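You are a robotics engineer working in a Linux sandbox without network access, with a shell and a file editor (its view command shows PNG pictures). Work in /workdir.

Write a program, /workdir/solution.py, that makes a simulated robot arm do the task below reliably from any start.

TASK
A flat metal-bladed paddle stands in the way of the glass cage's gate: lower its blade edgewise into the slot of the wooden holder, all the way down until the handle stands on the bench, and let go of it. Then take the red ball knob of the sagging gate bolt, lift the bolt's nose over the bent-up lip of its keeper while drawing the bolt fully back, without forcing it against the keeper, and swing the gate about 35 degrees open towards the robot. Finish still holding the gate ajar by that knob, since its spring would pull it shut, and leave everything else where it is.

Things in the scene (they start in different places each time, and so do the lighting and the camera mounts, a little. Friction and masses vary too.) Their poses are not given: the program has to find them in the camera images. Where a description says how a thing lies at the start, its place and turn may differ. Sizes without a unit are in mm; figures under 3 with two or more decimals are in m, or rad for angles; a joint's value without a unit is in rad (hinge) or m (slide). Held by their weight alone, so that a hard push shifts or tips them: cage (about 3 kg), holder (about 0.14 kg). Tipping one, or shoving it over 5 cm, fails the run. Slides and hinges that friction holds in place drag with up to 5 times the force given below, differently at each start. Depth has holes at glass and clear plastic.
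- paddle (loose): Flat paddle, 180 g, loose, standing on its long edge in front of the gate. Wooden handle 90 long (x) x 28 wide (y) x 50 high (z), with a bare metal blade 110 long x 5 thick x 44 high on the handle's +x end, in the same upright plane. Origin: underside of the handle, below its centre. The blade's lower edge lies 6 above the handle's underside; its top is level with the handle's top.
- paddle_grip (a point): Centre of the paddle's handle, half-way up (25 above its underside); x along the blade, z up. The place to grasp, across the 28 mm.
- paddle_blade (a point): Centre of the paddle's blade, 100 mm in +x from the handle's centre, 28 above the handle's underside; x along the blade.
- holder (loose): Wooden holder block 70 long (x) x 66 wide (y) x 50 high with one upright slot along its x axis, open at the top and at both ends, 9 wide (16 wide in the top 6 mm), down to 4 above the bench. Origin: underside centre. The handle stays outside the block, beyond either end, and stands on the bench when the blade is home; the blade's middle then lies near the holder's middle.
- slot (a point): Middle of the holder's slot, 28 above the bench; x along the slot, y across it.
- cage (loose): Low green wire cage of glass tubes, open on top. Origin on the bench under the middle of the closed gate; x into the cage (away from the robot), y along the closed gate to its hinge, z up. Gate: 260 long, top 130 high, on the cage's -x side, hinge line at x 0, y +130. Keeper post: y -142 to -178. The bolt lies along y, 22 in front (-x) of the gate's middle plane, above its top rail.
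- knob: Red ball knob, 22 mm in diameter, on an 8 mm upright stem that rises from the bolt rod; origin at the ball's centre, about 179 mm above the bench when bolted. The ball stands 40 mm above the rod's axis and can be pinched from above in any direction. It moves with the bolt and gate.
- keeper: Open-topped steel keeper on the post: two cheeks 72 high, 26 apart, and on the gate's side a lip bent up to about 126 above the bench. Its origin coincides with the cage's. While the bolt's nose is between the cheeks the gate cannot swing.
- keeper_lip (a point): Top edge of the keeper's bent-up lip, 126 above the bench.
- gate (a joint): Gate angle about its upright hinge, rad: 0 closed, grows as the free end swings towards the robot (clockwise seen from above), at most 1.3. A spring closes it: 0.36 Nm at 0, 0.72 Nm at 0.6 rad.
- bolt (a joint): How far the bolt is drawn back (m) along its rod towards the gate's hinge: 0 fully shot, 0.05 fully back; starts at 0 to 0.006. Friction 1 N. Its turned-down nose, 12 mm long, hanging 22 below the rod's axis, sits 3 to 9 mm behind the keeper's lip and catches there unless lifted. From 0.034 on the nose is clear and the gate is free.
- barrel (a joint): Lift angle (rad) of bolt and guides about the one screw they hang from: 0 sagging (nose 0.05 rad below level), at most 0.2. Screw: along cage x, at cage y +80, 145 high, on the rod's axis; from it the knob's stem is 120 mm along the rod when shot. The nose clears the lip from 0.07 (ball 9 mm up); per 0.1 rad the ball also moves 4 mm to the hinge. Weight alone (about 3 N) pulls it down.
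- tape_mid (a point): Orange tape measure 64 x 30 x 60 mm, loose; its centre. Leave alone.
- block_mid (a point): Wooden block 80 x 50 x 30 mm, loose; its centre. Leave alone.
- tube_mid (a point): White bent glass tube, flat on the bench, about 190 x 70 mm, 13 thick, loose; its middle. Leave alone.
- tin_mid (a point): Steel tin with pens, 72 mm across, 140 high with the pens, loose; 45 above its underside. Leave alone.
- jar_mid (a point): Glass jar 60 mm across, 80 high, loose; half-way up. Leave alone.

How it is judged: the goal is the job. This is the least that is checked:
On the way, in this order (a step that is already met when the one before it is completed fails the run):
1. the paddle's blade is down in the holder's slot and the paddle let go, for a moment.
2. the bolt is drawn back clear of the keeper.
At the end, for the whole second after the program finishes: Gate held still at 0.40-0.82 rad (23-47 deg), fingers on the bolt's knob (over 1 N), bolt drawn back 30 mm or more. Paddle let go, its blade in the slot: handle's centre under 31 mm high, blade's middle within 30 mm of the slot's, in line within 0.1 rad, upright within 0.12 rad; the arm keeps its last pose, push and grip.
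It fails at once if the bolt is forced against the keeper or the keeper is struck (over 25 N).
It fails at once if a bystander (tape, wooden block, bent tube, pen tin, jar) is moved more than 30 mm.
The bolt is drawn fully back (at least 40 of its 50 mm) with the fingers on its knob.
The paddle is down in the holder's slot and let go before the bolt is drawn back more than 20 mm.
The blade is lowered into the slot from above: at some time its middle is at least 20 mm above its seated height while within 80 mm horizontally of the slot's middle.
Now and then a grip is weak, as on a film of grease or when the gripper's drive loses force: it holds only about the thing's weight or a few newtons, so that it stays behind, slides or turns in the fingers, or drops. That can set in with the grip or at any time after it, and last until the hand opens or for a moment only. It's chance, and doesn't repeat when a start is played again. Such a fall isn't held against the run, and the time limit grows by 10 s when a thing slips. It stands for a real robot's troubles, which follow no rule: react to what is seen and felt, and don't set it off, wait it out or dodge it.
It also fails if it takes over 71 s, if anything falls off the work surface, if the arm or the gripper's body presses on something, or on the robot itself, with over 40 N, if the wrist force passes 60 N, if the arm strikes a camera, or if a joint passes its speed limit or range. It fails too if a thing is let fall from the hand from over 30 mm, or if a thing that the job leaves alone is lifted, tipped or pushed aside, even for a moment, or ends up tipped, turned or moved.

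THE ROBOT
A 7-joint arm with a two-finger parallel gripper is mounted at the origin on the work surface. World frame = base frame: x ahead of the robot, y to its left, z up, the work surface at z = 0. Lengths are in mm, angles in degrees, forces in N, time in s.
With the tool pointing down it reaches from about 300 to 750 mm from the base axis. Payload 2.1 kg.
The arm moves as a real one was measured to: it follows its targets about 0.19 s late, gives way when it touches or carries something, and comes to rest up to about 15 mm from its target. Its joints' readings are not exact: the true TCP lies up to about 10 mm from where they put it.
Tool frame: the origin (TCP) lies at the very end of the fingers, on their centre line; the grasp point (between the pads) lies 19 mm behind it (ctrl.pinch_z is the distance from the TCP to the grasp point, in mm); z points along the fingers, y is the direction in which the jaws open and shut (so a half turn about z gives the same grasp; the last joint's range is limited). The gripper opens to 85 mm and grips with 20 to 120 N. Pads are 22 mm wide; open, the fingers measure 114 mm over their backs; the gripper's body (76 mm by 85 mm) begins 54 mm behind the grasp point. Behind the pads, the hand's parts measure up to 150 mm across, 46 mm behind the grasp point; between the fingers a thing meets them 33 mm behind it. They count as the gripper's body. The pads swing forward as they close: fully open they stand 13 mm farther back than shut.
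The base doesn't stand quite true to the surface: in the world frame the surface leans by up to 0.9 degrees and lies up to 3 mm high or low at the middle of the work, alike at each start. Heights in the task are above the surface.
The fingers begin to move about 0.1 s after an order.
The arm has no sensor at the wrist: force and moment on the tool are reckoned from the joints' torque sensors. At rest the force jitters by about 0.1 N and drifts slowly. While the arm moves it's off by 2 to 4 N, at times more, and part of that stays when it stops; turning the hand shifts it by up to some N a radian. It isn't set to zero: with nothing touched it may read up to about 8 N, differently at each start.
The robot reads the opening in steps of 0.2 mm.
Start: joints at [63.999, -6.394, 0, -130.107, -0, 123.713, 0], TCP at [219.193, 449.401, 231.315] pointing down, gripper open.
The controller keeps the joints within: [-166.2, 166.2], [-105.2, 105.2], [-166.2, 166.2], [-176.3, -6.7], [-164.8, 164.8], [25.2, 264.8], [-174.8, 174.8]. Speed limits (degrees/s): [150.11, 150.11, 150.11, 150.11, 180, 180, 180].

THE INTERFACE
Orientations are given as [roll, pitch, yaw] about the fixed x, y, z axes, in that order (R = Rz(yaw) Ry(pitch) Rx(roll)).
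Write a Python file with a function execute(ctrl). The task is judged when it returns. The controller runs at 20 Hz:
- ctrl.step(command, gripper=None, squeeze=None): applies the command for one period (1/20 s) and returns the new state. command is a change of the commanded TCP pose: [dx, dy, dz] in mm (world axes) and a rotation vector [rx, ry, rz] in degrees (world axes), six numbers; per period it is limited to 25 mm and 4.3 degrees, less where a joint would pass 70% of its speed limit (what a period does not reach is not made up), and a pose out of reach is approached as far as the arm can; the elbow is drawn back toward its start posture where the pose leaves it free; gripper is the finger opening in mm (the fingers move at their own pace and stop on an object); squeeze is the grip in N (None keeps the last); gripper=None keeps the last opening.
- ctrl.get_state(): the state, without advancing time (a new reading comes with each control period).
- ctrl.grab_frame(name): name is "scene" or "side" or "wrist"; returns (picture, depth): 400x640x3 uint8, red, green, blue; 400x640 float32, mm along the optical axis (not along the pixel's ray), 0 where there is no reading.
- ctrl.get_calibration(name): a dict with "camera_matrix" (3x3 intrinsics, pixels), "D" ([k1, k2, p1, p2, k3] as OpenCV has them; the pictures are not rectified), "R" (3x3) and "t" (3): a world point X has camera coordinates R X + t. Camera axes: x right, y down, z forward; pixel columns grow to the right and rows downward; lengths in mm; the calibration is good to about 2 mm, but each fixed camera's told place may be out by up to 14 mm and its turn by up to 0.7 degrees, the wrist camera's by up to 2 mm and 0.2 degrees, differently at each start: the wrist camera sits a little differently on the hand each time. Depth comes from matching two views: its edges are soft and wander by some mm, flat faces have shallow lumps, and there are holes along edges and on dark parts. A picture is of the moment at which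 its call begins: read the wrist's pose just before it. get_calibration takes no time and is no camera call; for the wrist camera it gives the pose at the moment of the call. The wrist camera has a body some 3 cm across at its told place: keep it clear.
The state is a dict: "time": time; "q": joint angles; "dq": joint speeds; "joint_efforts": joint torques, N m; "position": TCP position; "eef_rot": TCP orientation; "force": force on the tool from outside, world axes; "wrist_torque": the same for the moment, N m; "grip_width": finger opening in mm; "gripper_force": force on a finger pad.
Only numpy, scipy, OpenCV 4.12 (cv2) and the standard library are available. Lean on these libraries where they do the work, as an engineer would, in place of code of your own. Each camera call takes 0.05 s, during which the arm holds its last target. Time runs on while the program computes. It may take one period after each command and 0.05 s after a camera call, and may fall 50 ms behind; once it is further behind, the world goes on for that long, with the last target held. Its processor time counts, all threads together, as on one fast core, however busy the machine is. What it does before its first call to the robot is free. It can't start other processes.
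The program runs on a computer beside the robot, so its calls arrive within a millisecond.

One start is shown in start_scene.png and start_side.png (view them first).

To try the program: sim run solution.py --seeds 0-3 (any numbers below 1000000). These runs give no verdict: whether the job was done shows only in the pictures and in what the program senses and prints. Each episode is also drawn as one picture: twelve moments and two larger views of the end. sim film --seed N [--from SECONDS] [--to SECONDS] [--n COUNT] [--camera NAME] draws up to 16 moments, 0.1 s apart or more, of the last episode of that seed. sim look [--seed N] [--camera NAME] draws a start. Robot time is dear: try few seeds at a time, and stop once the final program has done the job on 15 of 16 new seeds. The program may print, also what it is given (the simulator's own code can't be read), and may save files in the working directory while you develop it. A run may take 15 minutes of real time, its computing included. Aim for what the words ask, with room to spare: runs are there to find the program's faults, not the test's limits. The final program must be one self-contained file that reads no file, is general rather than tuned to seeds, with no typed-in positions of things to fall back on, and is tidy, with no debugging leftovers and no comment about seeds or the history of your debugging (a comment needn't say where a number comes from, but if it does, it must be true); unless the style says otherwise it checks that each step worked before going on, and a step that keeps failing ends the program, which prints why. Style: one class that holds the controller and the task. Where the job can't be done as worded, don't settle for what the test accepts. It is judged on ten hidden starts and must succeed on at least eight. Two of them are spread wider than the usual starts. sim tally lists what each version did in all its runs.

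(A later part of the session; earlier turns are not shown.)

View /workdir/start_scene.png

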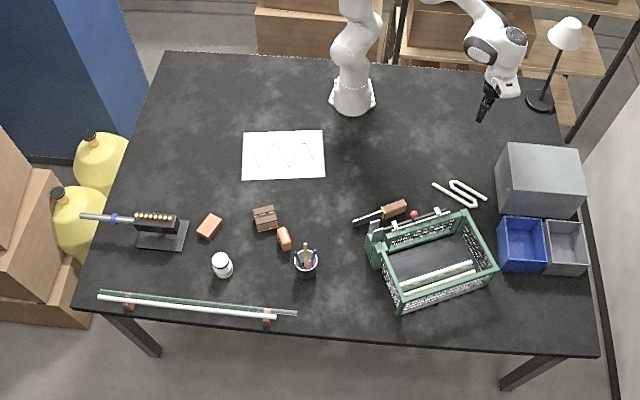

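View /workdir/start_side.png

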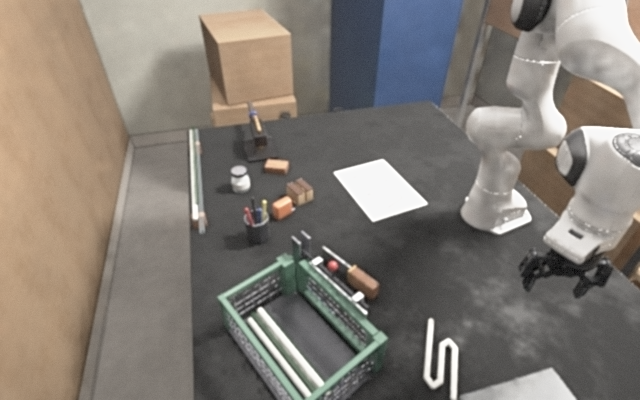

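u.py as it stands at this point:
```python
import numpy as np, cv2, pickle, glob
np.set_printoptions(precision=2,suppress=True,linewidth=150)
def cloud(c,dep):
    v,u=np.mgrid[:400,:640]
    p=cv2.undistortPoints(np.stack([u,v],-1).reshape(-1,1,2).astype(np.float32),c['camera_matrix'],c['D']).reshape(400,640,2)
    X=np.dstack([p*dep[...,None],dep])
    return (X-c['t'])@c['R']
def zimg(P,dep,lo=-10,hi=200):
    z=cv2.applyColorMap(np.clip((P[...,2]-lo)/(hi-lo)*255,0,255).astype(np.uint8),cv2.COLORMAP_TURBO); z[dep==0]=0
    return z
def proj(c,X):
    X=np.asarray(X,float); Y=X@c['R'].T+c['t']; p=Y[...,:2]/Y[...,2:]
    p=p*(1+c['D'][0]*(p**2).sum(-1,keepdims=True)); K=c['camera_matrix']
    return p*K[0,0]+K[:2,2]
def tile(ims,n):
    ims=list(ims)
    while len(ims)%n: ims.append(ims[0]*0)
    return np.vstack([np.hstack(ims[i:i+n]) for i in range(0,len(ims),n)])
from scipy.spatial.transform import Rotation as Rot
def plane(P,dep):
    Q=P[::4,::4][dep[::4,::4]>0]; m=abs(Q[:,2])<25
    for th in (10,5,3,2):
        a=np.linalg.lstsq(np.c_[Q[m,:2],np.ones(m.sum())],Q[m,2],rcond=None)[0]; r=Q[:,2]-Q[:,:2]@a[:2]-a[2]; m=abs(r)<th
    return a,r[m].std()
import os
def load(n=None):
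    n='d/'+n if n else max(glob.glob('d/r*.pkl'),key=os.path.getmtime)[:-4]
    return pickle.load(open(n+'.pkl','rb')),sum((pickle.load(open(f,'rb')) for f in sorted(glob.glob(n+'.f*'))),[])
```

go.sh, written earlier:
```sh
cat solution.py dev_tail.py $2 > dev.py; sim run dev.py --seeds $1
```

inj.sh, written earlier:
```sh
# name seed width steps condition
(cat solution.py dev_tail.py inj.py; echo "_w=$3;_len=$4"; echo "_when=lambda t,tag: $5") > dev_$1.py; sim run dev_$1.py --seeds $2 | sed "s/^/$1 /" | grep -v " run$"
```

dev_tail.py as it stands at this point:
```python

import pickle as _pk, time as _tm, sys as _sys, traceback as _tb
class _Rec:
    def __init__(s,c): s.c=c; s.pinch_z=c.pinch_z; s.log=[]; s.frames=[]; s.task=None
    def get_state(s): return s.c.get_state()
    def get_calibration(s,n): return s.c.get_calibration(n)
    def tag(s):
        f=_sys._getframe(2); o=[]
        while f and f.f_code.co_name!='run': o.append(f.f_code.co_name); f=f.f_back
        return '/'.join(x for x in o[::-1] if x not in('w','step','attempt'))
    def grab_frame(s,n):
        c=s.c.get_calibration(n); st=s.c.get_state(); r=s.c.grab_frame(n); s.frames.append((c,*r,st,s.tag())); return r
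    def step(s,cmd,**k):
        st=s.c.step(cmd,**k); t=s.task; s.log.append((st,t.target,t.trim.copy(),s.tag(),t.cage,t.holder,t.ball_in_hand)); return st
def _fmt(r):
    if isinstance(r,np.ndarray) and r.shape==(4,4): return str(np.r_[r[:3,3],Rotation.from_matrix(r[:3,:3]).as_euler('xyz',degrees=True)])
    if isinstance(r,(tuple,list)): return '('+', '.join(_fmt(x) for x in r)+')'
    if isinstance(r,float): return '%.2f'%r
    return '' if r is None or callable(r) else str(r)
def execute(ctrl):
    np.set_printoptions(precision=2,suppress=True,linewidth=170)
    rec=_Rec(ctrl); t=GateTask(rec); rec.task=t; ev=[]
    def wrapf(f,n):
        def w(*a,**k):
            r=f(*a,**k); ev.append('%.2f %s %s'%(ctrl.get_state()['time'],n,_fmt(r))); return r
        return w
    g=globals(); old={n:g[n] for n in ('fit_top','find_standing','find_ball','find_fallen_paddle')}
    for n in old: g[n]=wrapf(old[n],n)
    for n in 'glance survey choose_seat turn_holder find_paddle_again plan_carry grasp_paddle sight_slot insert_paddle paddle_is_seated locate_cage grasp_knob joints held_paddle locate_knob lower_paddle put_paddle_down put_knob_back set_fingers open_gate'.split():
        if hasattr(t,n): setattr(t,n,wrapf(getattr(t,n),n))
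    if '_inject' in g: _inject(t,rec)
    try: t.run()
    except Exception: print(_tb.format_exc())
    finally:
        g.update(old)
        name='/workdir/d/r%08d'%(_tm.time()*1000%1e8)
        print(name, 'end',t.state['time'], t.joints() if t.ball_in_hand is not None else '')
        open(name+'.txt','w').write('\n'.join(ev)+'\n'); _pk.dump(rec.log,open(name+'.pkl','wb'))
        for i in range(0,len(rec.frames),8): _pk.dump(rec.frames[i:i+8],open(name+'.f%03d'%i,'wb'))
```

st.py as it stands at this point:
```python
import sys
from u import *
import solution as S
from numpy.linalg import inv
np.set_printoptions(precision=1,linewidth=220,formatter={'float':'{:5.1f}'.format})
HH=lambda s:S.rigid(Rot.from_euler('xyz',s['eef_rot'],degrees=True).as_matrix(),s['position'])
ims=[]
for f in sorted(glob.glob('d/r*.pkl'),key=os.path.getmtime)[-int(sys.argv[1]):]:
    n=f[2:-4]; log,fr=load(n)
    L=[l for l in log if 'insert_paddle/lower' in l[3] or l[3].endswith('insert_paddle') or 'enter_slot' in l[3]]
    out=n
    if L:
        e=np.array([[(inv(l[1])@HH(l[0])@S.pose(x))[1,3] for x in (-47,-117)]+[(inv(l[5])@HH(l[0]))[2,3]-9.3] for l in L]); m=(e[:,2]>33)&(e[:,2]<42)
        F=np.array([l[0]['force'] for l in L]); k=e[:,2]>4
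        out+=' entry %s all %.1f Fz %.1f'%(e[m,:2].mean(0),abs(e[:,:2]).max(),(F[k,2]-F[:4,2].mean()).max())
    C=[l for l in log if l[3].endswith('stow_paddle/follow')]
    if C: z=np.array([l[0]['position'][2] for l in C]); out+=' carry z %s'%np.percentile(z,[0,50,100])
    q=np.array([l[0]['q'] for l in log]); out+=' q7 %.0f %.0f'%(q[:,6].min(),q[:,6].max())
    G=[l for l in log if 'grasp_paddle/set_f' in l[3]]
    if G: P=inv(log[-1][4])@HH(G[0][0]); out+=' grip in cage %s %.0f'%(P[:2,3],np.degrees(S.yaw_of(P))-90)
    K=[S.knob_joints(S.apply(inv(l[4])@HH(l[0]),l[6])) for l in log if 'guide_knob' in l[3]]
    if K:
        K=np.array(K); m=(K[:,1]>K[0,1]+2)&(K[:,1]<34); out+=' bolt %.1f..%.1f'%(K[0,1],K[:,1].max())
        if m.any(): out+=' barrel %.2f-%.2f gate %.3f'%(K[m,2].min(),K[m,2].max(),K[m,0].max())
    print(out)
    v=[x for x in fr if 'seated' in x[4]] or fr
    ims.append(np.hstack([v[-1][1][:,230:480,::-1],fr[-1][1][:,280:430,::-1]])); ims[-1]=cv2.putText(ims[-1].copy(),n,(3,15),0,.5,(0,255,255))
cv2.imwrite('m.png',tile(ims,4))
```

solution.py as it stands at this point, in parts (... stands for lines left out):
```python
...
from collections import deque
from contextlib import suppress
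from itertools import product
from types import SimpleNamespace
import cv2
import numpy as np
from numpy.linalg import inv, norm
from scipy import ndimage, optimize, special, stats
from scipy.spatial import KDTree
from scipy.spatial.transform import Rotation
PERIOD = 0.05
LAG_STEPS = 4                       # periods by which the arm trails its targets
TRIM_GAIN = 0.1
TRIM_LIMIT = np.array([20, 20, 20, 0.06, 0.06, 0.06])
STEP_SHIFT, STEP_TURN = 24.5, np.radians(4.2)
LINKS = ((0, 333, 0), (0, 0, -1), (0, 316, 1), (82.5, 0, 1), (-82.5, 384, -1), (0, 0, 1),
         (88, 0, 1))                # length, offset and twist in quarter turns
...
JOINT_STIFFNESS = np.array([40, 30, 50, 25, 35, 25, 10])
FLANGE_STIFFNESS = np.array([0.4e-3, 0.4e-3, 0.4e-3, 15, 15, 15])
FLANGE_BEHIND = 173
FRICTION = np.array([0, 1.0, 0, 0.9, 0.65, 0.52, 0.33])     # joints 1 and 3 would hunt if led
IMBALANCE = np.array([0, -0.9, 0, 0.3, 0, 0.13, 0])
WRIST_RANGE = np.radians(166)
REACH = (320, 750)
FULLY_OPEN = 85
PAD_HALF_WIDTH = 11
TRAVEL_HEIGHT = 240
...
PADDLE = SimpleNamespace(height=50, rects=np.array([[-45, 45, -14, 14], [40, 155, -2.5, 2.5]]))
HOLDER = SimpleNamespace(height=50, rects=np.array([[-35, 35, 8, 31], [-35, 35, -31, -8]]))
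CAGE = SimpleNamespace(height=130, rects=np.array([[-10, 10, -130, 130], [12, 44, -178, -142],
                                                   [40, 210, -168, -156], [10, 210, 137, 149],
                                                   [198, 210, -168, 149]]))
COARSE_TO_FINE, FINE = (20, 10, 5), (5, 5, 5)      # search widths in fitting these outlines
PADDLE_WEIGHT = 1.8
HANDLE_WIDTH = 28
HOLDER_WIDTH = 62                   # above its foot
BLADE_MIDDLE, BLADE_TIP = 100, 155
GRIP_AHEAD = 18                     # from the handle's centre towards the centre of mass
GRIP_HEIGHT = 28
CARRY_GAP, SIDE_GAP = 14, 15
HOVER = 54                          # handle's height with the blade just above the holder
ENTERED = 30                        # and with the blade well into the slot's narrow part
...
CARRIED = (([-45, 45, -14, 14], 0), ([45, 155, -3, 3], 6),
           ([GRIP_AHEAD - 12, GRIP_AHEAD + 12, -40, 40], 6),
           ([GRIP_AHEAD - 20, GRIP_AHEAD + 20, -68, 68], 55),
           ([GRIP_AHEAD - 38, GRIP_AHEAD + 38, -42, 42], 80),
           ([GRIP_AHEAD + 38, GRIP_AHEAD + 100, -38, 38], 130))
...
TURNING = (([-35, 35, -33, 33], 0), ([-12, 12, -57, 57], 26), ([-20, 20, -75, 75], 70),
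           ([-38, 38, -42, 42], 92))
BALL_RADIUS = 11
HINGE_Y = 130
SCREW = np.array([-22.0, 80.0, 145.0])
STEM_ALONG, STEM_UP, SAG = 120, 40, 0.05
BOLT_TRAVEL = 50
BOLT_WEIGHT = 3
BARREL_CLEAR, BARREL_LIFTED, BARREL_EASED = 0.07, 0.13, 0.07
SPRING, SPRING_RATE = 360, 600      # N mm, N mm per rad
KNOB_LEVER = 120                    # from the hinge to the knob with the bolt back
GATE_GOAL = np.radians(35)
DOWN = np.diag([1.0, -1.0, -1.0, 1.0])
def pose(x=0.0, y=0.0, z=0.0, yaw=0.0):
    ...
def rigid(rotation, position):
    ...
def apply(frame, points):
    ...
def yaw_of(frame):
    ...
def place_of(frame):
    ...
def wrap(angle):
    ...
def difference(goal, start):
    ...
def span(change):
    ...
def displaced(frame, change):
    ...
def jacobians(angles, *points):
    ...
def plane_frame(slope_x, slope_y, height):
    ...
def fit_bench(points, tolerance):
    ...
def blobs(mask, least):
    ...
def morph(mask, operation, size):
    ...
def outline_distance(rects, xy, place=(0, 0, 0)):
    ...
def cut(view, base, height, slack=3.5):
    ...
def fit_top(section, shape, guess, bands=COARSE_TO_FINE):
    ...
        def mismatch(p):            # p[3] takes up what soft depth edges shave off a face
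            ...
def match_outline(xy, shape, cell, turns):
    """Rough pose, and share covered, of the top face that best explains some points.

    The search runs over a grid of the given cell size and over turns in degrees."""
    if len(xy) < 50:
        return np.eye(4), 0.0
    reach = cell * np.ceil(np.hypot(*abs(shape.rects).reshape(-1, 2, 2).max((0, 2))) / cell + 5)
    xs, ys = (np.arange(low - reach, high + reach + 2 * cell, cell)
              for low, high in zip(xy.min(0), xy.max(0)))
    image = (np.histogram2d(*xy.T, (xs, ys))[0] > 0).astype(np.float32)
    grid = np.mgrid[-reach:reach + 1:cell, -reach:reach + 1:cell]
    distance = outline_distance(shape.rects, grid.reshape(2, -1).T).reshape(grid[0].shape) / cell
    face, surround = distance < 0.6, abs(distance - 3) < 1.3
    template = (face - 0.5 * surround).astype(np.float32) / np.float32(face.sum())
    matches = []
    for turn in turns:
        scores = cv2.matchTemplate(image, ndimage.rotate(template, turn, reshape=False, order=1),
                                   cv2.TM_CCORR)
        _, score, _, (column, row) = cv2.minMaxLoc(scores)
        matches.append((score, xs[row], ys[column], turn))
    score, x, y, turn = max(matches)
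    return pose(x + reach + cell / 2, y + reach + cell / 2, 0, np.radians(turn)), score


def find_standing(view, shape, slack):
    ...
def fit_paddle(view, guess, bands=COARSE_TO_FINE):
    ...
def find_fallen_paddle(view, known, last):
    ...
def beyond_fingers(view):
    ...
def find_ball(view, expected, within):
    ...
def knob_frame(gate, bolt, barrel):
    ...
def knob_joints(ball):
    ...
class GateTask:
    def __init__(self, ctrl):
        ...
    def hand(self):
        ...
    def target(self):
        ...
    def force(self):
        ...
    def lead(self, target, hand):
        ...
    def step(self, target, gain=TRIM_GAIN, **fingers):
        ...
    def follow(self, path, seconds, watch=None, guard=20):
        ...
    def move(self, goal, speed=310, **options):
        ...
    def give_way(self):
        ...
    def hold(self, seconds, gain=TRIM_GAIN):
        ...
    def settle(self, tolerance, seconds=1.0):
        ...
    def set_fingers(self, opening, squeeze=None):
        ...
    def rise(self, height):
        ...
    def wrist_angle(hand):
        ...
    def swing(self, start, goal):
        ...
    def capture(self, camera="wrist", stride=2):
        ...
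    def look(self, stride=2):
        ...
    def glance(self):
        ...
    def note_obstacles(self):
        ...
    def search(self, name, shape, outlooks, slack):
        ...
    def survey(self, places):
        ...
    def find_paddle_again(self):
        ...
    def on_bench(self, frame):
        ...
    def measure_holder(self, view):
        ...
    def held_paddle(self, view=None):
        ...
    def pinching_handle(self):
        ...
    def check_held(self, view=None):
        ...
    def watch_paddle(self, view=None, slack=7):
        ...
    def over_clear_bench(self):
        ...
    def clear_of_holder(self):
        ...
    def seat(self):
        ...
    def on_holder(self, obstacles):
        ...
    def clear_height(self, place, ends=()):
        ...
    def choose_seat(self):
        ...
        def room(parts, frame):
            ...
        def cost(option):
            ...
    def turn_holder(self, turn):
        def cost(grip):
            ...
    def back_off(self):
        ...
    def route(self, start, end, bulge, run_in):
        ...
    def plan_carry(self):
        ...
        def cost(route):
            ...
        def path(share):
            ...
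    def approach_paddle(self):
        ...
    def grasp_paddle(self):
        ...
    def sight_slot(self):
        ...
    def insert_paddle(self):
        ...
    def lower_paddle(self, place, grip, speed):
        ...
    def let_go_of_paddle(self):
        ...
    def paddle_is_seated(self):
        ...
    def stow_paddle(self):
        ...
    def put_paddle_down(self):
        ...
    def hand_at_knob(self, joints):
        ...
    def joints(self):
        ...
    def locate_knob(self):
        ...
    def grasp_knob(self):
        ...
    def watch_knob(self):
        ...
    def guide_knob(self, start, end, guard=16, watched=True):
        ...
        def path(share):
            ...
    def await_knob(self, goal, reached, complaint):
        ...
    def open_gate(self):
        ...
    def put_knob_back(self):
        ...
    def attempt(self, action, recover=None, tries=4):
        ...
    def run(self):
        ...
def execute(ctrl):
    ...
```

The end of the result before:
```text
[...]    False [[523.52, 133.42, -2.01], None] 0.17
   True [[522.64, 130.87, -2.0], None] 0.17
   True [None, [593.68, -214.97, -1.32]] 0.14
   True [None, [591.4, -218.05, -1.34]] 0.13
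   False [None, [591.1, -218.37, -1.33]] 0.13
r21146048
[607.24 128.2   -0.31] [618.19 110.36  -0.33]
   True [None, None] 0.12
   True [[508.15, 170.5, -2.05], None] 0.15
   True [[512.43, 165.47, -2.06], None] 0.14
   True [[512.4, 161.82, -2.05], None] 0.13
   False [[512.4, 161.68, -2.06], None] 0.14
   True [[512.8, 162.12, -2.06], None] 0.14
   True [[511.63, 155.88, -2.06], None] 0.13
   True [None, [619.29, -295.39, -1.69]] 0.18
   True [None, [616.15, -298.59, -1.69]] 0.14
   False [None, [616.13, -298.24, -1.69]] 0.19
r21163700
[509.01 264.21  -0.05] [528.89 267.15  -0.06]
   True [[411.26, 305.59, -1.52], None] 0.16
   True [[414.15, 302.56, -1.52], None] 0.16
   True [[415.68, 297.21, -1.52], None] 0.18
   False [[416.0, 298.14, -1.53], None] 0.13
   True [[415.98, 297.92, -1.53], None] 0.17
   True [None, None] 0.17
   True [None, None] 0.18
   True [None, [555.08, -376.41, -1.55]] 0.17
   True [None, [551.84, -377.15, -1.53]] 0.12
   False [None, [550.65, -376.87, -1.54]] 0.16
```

```bash
cd /workdir; sed -i "s/^        g.update(old)/        g.update(old); rec.frames.insert(1,(ctrl.get_calibration('scene'),*ctrl.grab_frame('scene'),t.state,'end'))/" dev_tail.py; rm d/r*
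sh go.sh 40-47 | grep -v -e drawn -e printed; python3 st.py 8; cat > df.py <<'E'
from u import *
ims=[]
for f in sorted(glob.glob('d/r*.pkl')):
    fr=pickle.load(open(f[:-4]+'.f000','rb')); a,b=[cv2.cvtColor(x[1],cv2.COLOR_RGB2GRAY) for x in fr[:2]]
    ims.append(cv2.putText(cv2.resize(np.dstack([a,b,a])[110:330,150:530],None,fx=1.6,fy=1.6),f[2:-4],(3,15),0,.5,(0,255,255)))
cv2.imwrite('a.png',tile(ims,3))
E
python3 df.py
sed 's/^    score, x, y, turn = max(matches)/&; print(round(score,2),round(max([m[0] for m in matches if 90<abs(m[3]-turn)<270]+[0]),2),end=" | ")/' solution.py > sol_dbg.py; sed 's/import solution/import sol_dbg/' pl.py > t3.py; python3 t3.py
```

View /workdir/a.png

```bash
cd /workdir; sh inj.sh weak 12 27.98 999 "tag.endswith('stow_paddle/follow') and t.hand[2,3]>55" & sh inj.sh draw 16 22.05 999 "'guide' in tag and t.joints()[1]>14" & wait
```

```text
seed 40: ran (41.65 s, 0.55 s of it while the program computed)
  peaks (forces smoothed over 0.04 s; joint_speed as a share of its limit): {'wrist_N': 8.44, 'joint_speed': 0.34}
    Done: paddle seated, bolt 49 mm back, gate held at 36 degrees
    /workdir/d/r21389897 end 40.1167 [ 0.62 49.44  0.06]
seed 41: ran (37.98 s, 0.47 s of it while the program computed)
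  peaks (forces smoothed over 0.04 s; joint_speed as a share of its limit): {'wrist_N': 8.25, 'joint_speed': 0.4}
    Done: paddle seated, bolt 50 mm back, gate held at 35 degrees
    /workdir/d/r21335021 end 36.425 [ 0.62 49.72  0.07]
seed 42: ran (37.84 s, 0.34 s of it while the program computed)
  peaks (forces smoothed over 0.04 s; joint_speed as a share of its limit): {'wrist_N': 10.13, 'joint_speed': 0.42}
    Done: paddle seated, bolt 48 mm back, gate held at 36 degrees
    /workdir/d/r21335746 end 36.375 [ 0.63 48.24  0.07]
seed 43: ran (37.71 s, 0.41 s of it while the program computed)
  peaks (forces smoothed over 0.04 s; joint_speed as a share of its limit): {'wrist_N': 8.92, 'joint_speed': 0.39}
    Done: paddle seated, bolt 49 mm back, gate held at 36 degrees
    /workdir/d/r21375428 end 36.1583 [ 0.62 49.06  0.07]
seed 44: ran (35.29 s, 0.34 s of it while the program computed)
  peaks (forces smoothed over 0.04 s; joint_speed as a share of its limit): {'wrist_N': 9.66, 'joint_speed': 0.41}
    Done: paddle seated, bolt 50 mm back, gate held at 36 degrees
    /workdir/d/r21440643 end 33.8167 [ 0.62 49.51  0.07]
seed 45: ran (36.4 s, 0.4 s of it while the program computed)
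  peaks (forces smoothed over 0.04 s; joint_speed as a share of its limit): {'wrist_N': 9.63, 'joint_speed': 0.4}
    Done: paddle seated, bolt 49 mm back, gate held at 36 degrees
    /workdir/d/r21412741 end 34.85 [ 0.62 48.7   0.07]
seed 46: ran (37.44 s, 0.34 s of it while the program computed)
  peaks (forces smoothed over 0.04 s; joint_speed as a share of its limit): {'wrist_N': 8.2, 'joint_speed': 0.36}
    Done: paddle seated, bolt 48 mm back, gate held at 35 degrees
    /workdir/d/r21452036 end 35.95 [ 0.62 48.44  0.07]
seed 47: ran (43.23 s, 0.43 s of it while the program computed)
  peaks (forces smoothed over 0.04 s; joint_speed as a share of its limit): {'wrist_N': 10.86, 'joint_speed': 0.37}
    Done: paddle seated, bolt 49 mm back, gate held at 36 degrees
    /workdir/d/r21511472 end 41.7583 [ 0.63 48.66  0.08]
8 run
r21335021 entry [  0.0   0.1] all 0.9 Fz 1.8 carry z [ 24.3  28.9  77.7] q7 -151 0 grip in cage [-109.0 -40.0] 4 bolt 4.7..49.9 barrel 0.14-0.14 gate -0.002
r21335746 entry [  0.1   0.1] all 0.9 Fz 1.7 carry z [ 23.2  27.1  76.1] q7 -143 0 grip in cage [-133.1  11.0] 10 bolt -1.0..48.3 barrel 0.13-0.15 gate -0.001
r21375428 entry [  0.2   0.2] all 0.8 Fz 2.7 carry z [ 24.4  28.0  77.2] q7 -154 -0 grip in cage [-122.9 -49.5] -7 bolt -0.5..49.3 barrel 0.13-0.14 gate -0.002
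r21389897 entry [  0.2   0.3] all 0.9 Fz 3.2 carry z [ 24.9  29.3  78.1] q7 -114 87 grip in cage [-119.0   6.7] -5 bolt 1.3..49.7 barrel 0.13-0.14 gate -0.002
r21412741 entry [  0.1   0.1] all 0.8 Fz 1.6 carry z [ 21.7  27.5  75.0] q7 -137 0 grip in cage [-120.9  -5.7] 4 bolt 2.3..48.7 barrel 0.14-0.15 gate -0.002
r21440643 entry [ -0.1  -0.1] all 1.3 Fz 1.5 carry z [ 25.3  29.8  73.7] q7 -123 0 grip in cage [-136.1   2.3] -5 bolt 3.0..49.5 barrel 0.13-0.15 gate -0.002
r21452036 entry [  0.0   0.1] all 0.9 Fz 2.7 carry z [ 16.1  70.3 157.9] q7 -112 0 grip in cage [-104.5 -61.8] 10 bolt 2.2..48.6 barrel 0.14-0.16 gate -0.001
r21511472 entry [  0.1   0.1] all 1.0 Fz 3.7 carry z [ 14.1  68.6 155.7] q7 -153 0 grip in cage [-103.1 -43.1] 13 bolt 0.4..48.7 barrel 0.14-0.14 gate -0.003
0.8 0 | 0.7 0.56 | 0.8 0.8 | r21335021 571 0.09523692399999995 2301
0.77 0 | 0.74 0.58 | 0.78 0.78 | r21335746 575 0.10543547099999984 2352
0.77 0 | 0.74 0.57 | 0.77 0.77 | r21375428 540 0.09936803699999963 2432
0.82 0 | 0.74 0.54 | 0.82 0.82 | r21389897 1139 0.22612021399999982 2483
0.81 0 | 0.72 0.57 | 0.79 0.79 | r21412741 493 0.10366935000000055 2122
0.81 0 | 0.82 0.61 | 0.83 0.83 | r21440643 441 0.09808278500000078 2428
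0.81 0 | 0.69 0.54 | 0.79 0.79 | r21452036 665 0.06822418299999988 1964
0.81 0 | 0.78 0.59 | 0.75 0.75 | r21511472 988 0.15276822700000015 2772
```

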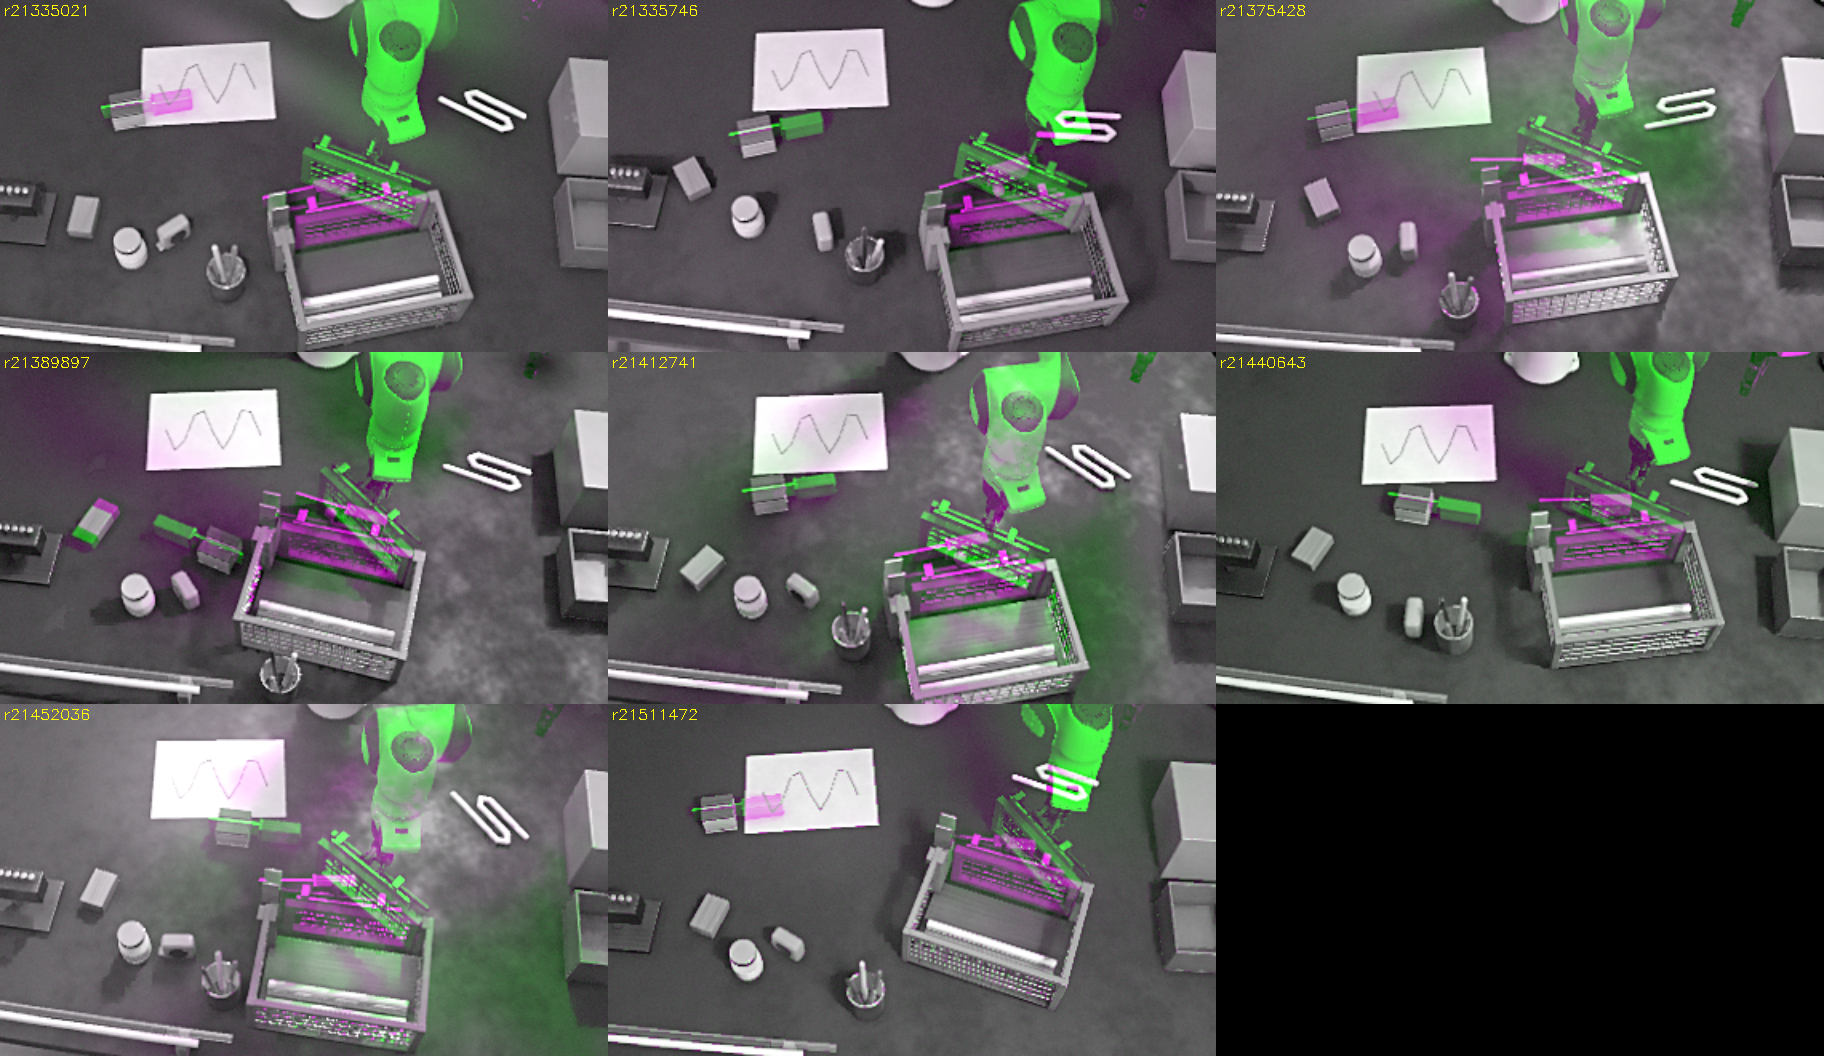

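```text
weak seed 12: ran (36.86 s, 0.36 s of it while the program computed)
weak   peaks (forces smoothed over 0.04 s; joint_speed as a share of its limit): {'wrist_N': 8.98, 'joint_speed': 0.35}
weak   printed:
weak     inject 13.7333 [ 510.15 -145.03   57.17]
weak     Done: paddle seated, bolt 49 mm back, gate held at 36 degrees
weak     /workdir/d/r21588809 end 35.3833 [ 0.63 48.74  0.07]
weak seed 12 drawn, picture: /workdir/pics/film_66_12.png
draw seed 16: ran (51.72 s, 0.42 s of it while the program computed)
draw   peaks (forces smoothed over 0.04 s; joint_speed as a share of its limit): {'wrist_N': 8.62, 'joint_speed': 0.34}
draw   printed:
draw     At 12.5 s: the paddle slipped in the fingers
draw     inject 37.6667 [615.5  132.7  183.38]
draw     At 38.0 s: the knob slipped out of the fingers
draw     Done: paddle seated, bolt 50 mm back, gate held at 36 degrees
draw     /workdir/d/r21610004 end 50.2167 [ 0.62 49.95  0.07]
draw seed 16 drawn, picture: /workdir/pics/film_65_16.png
```

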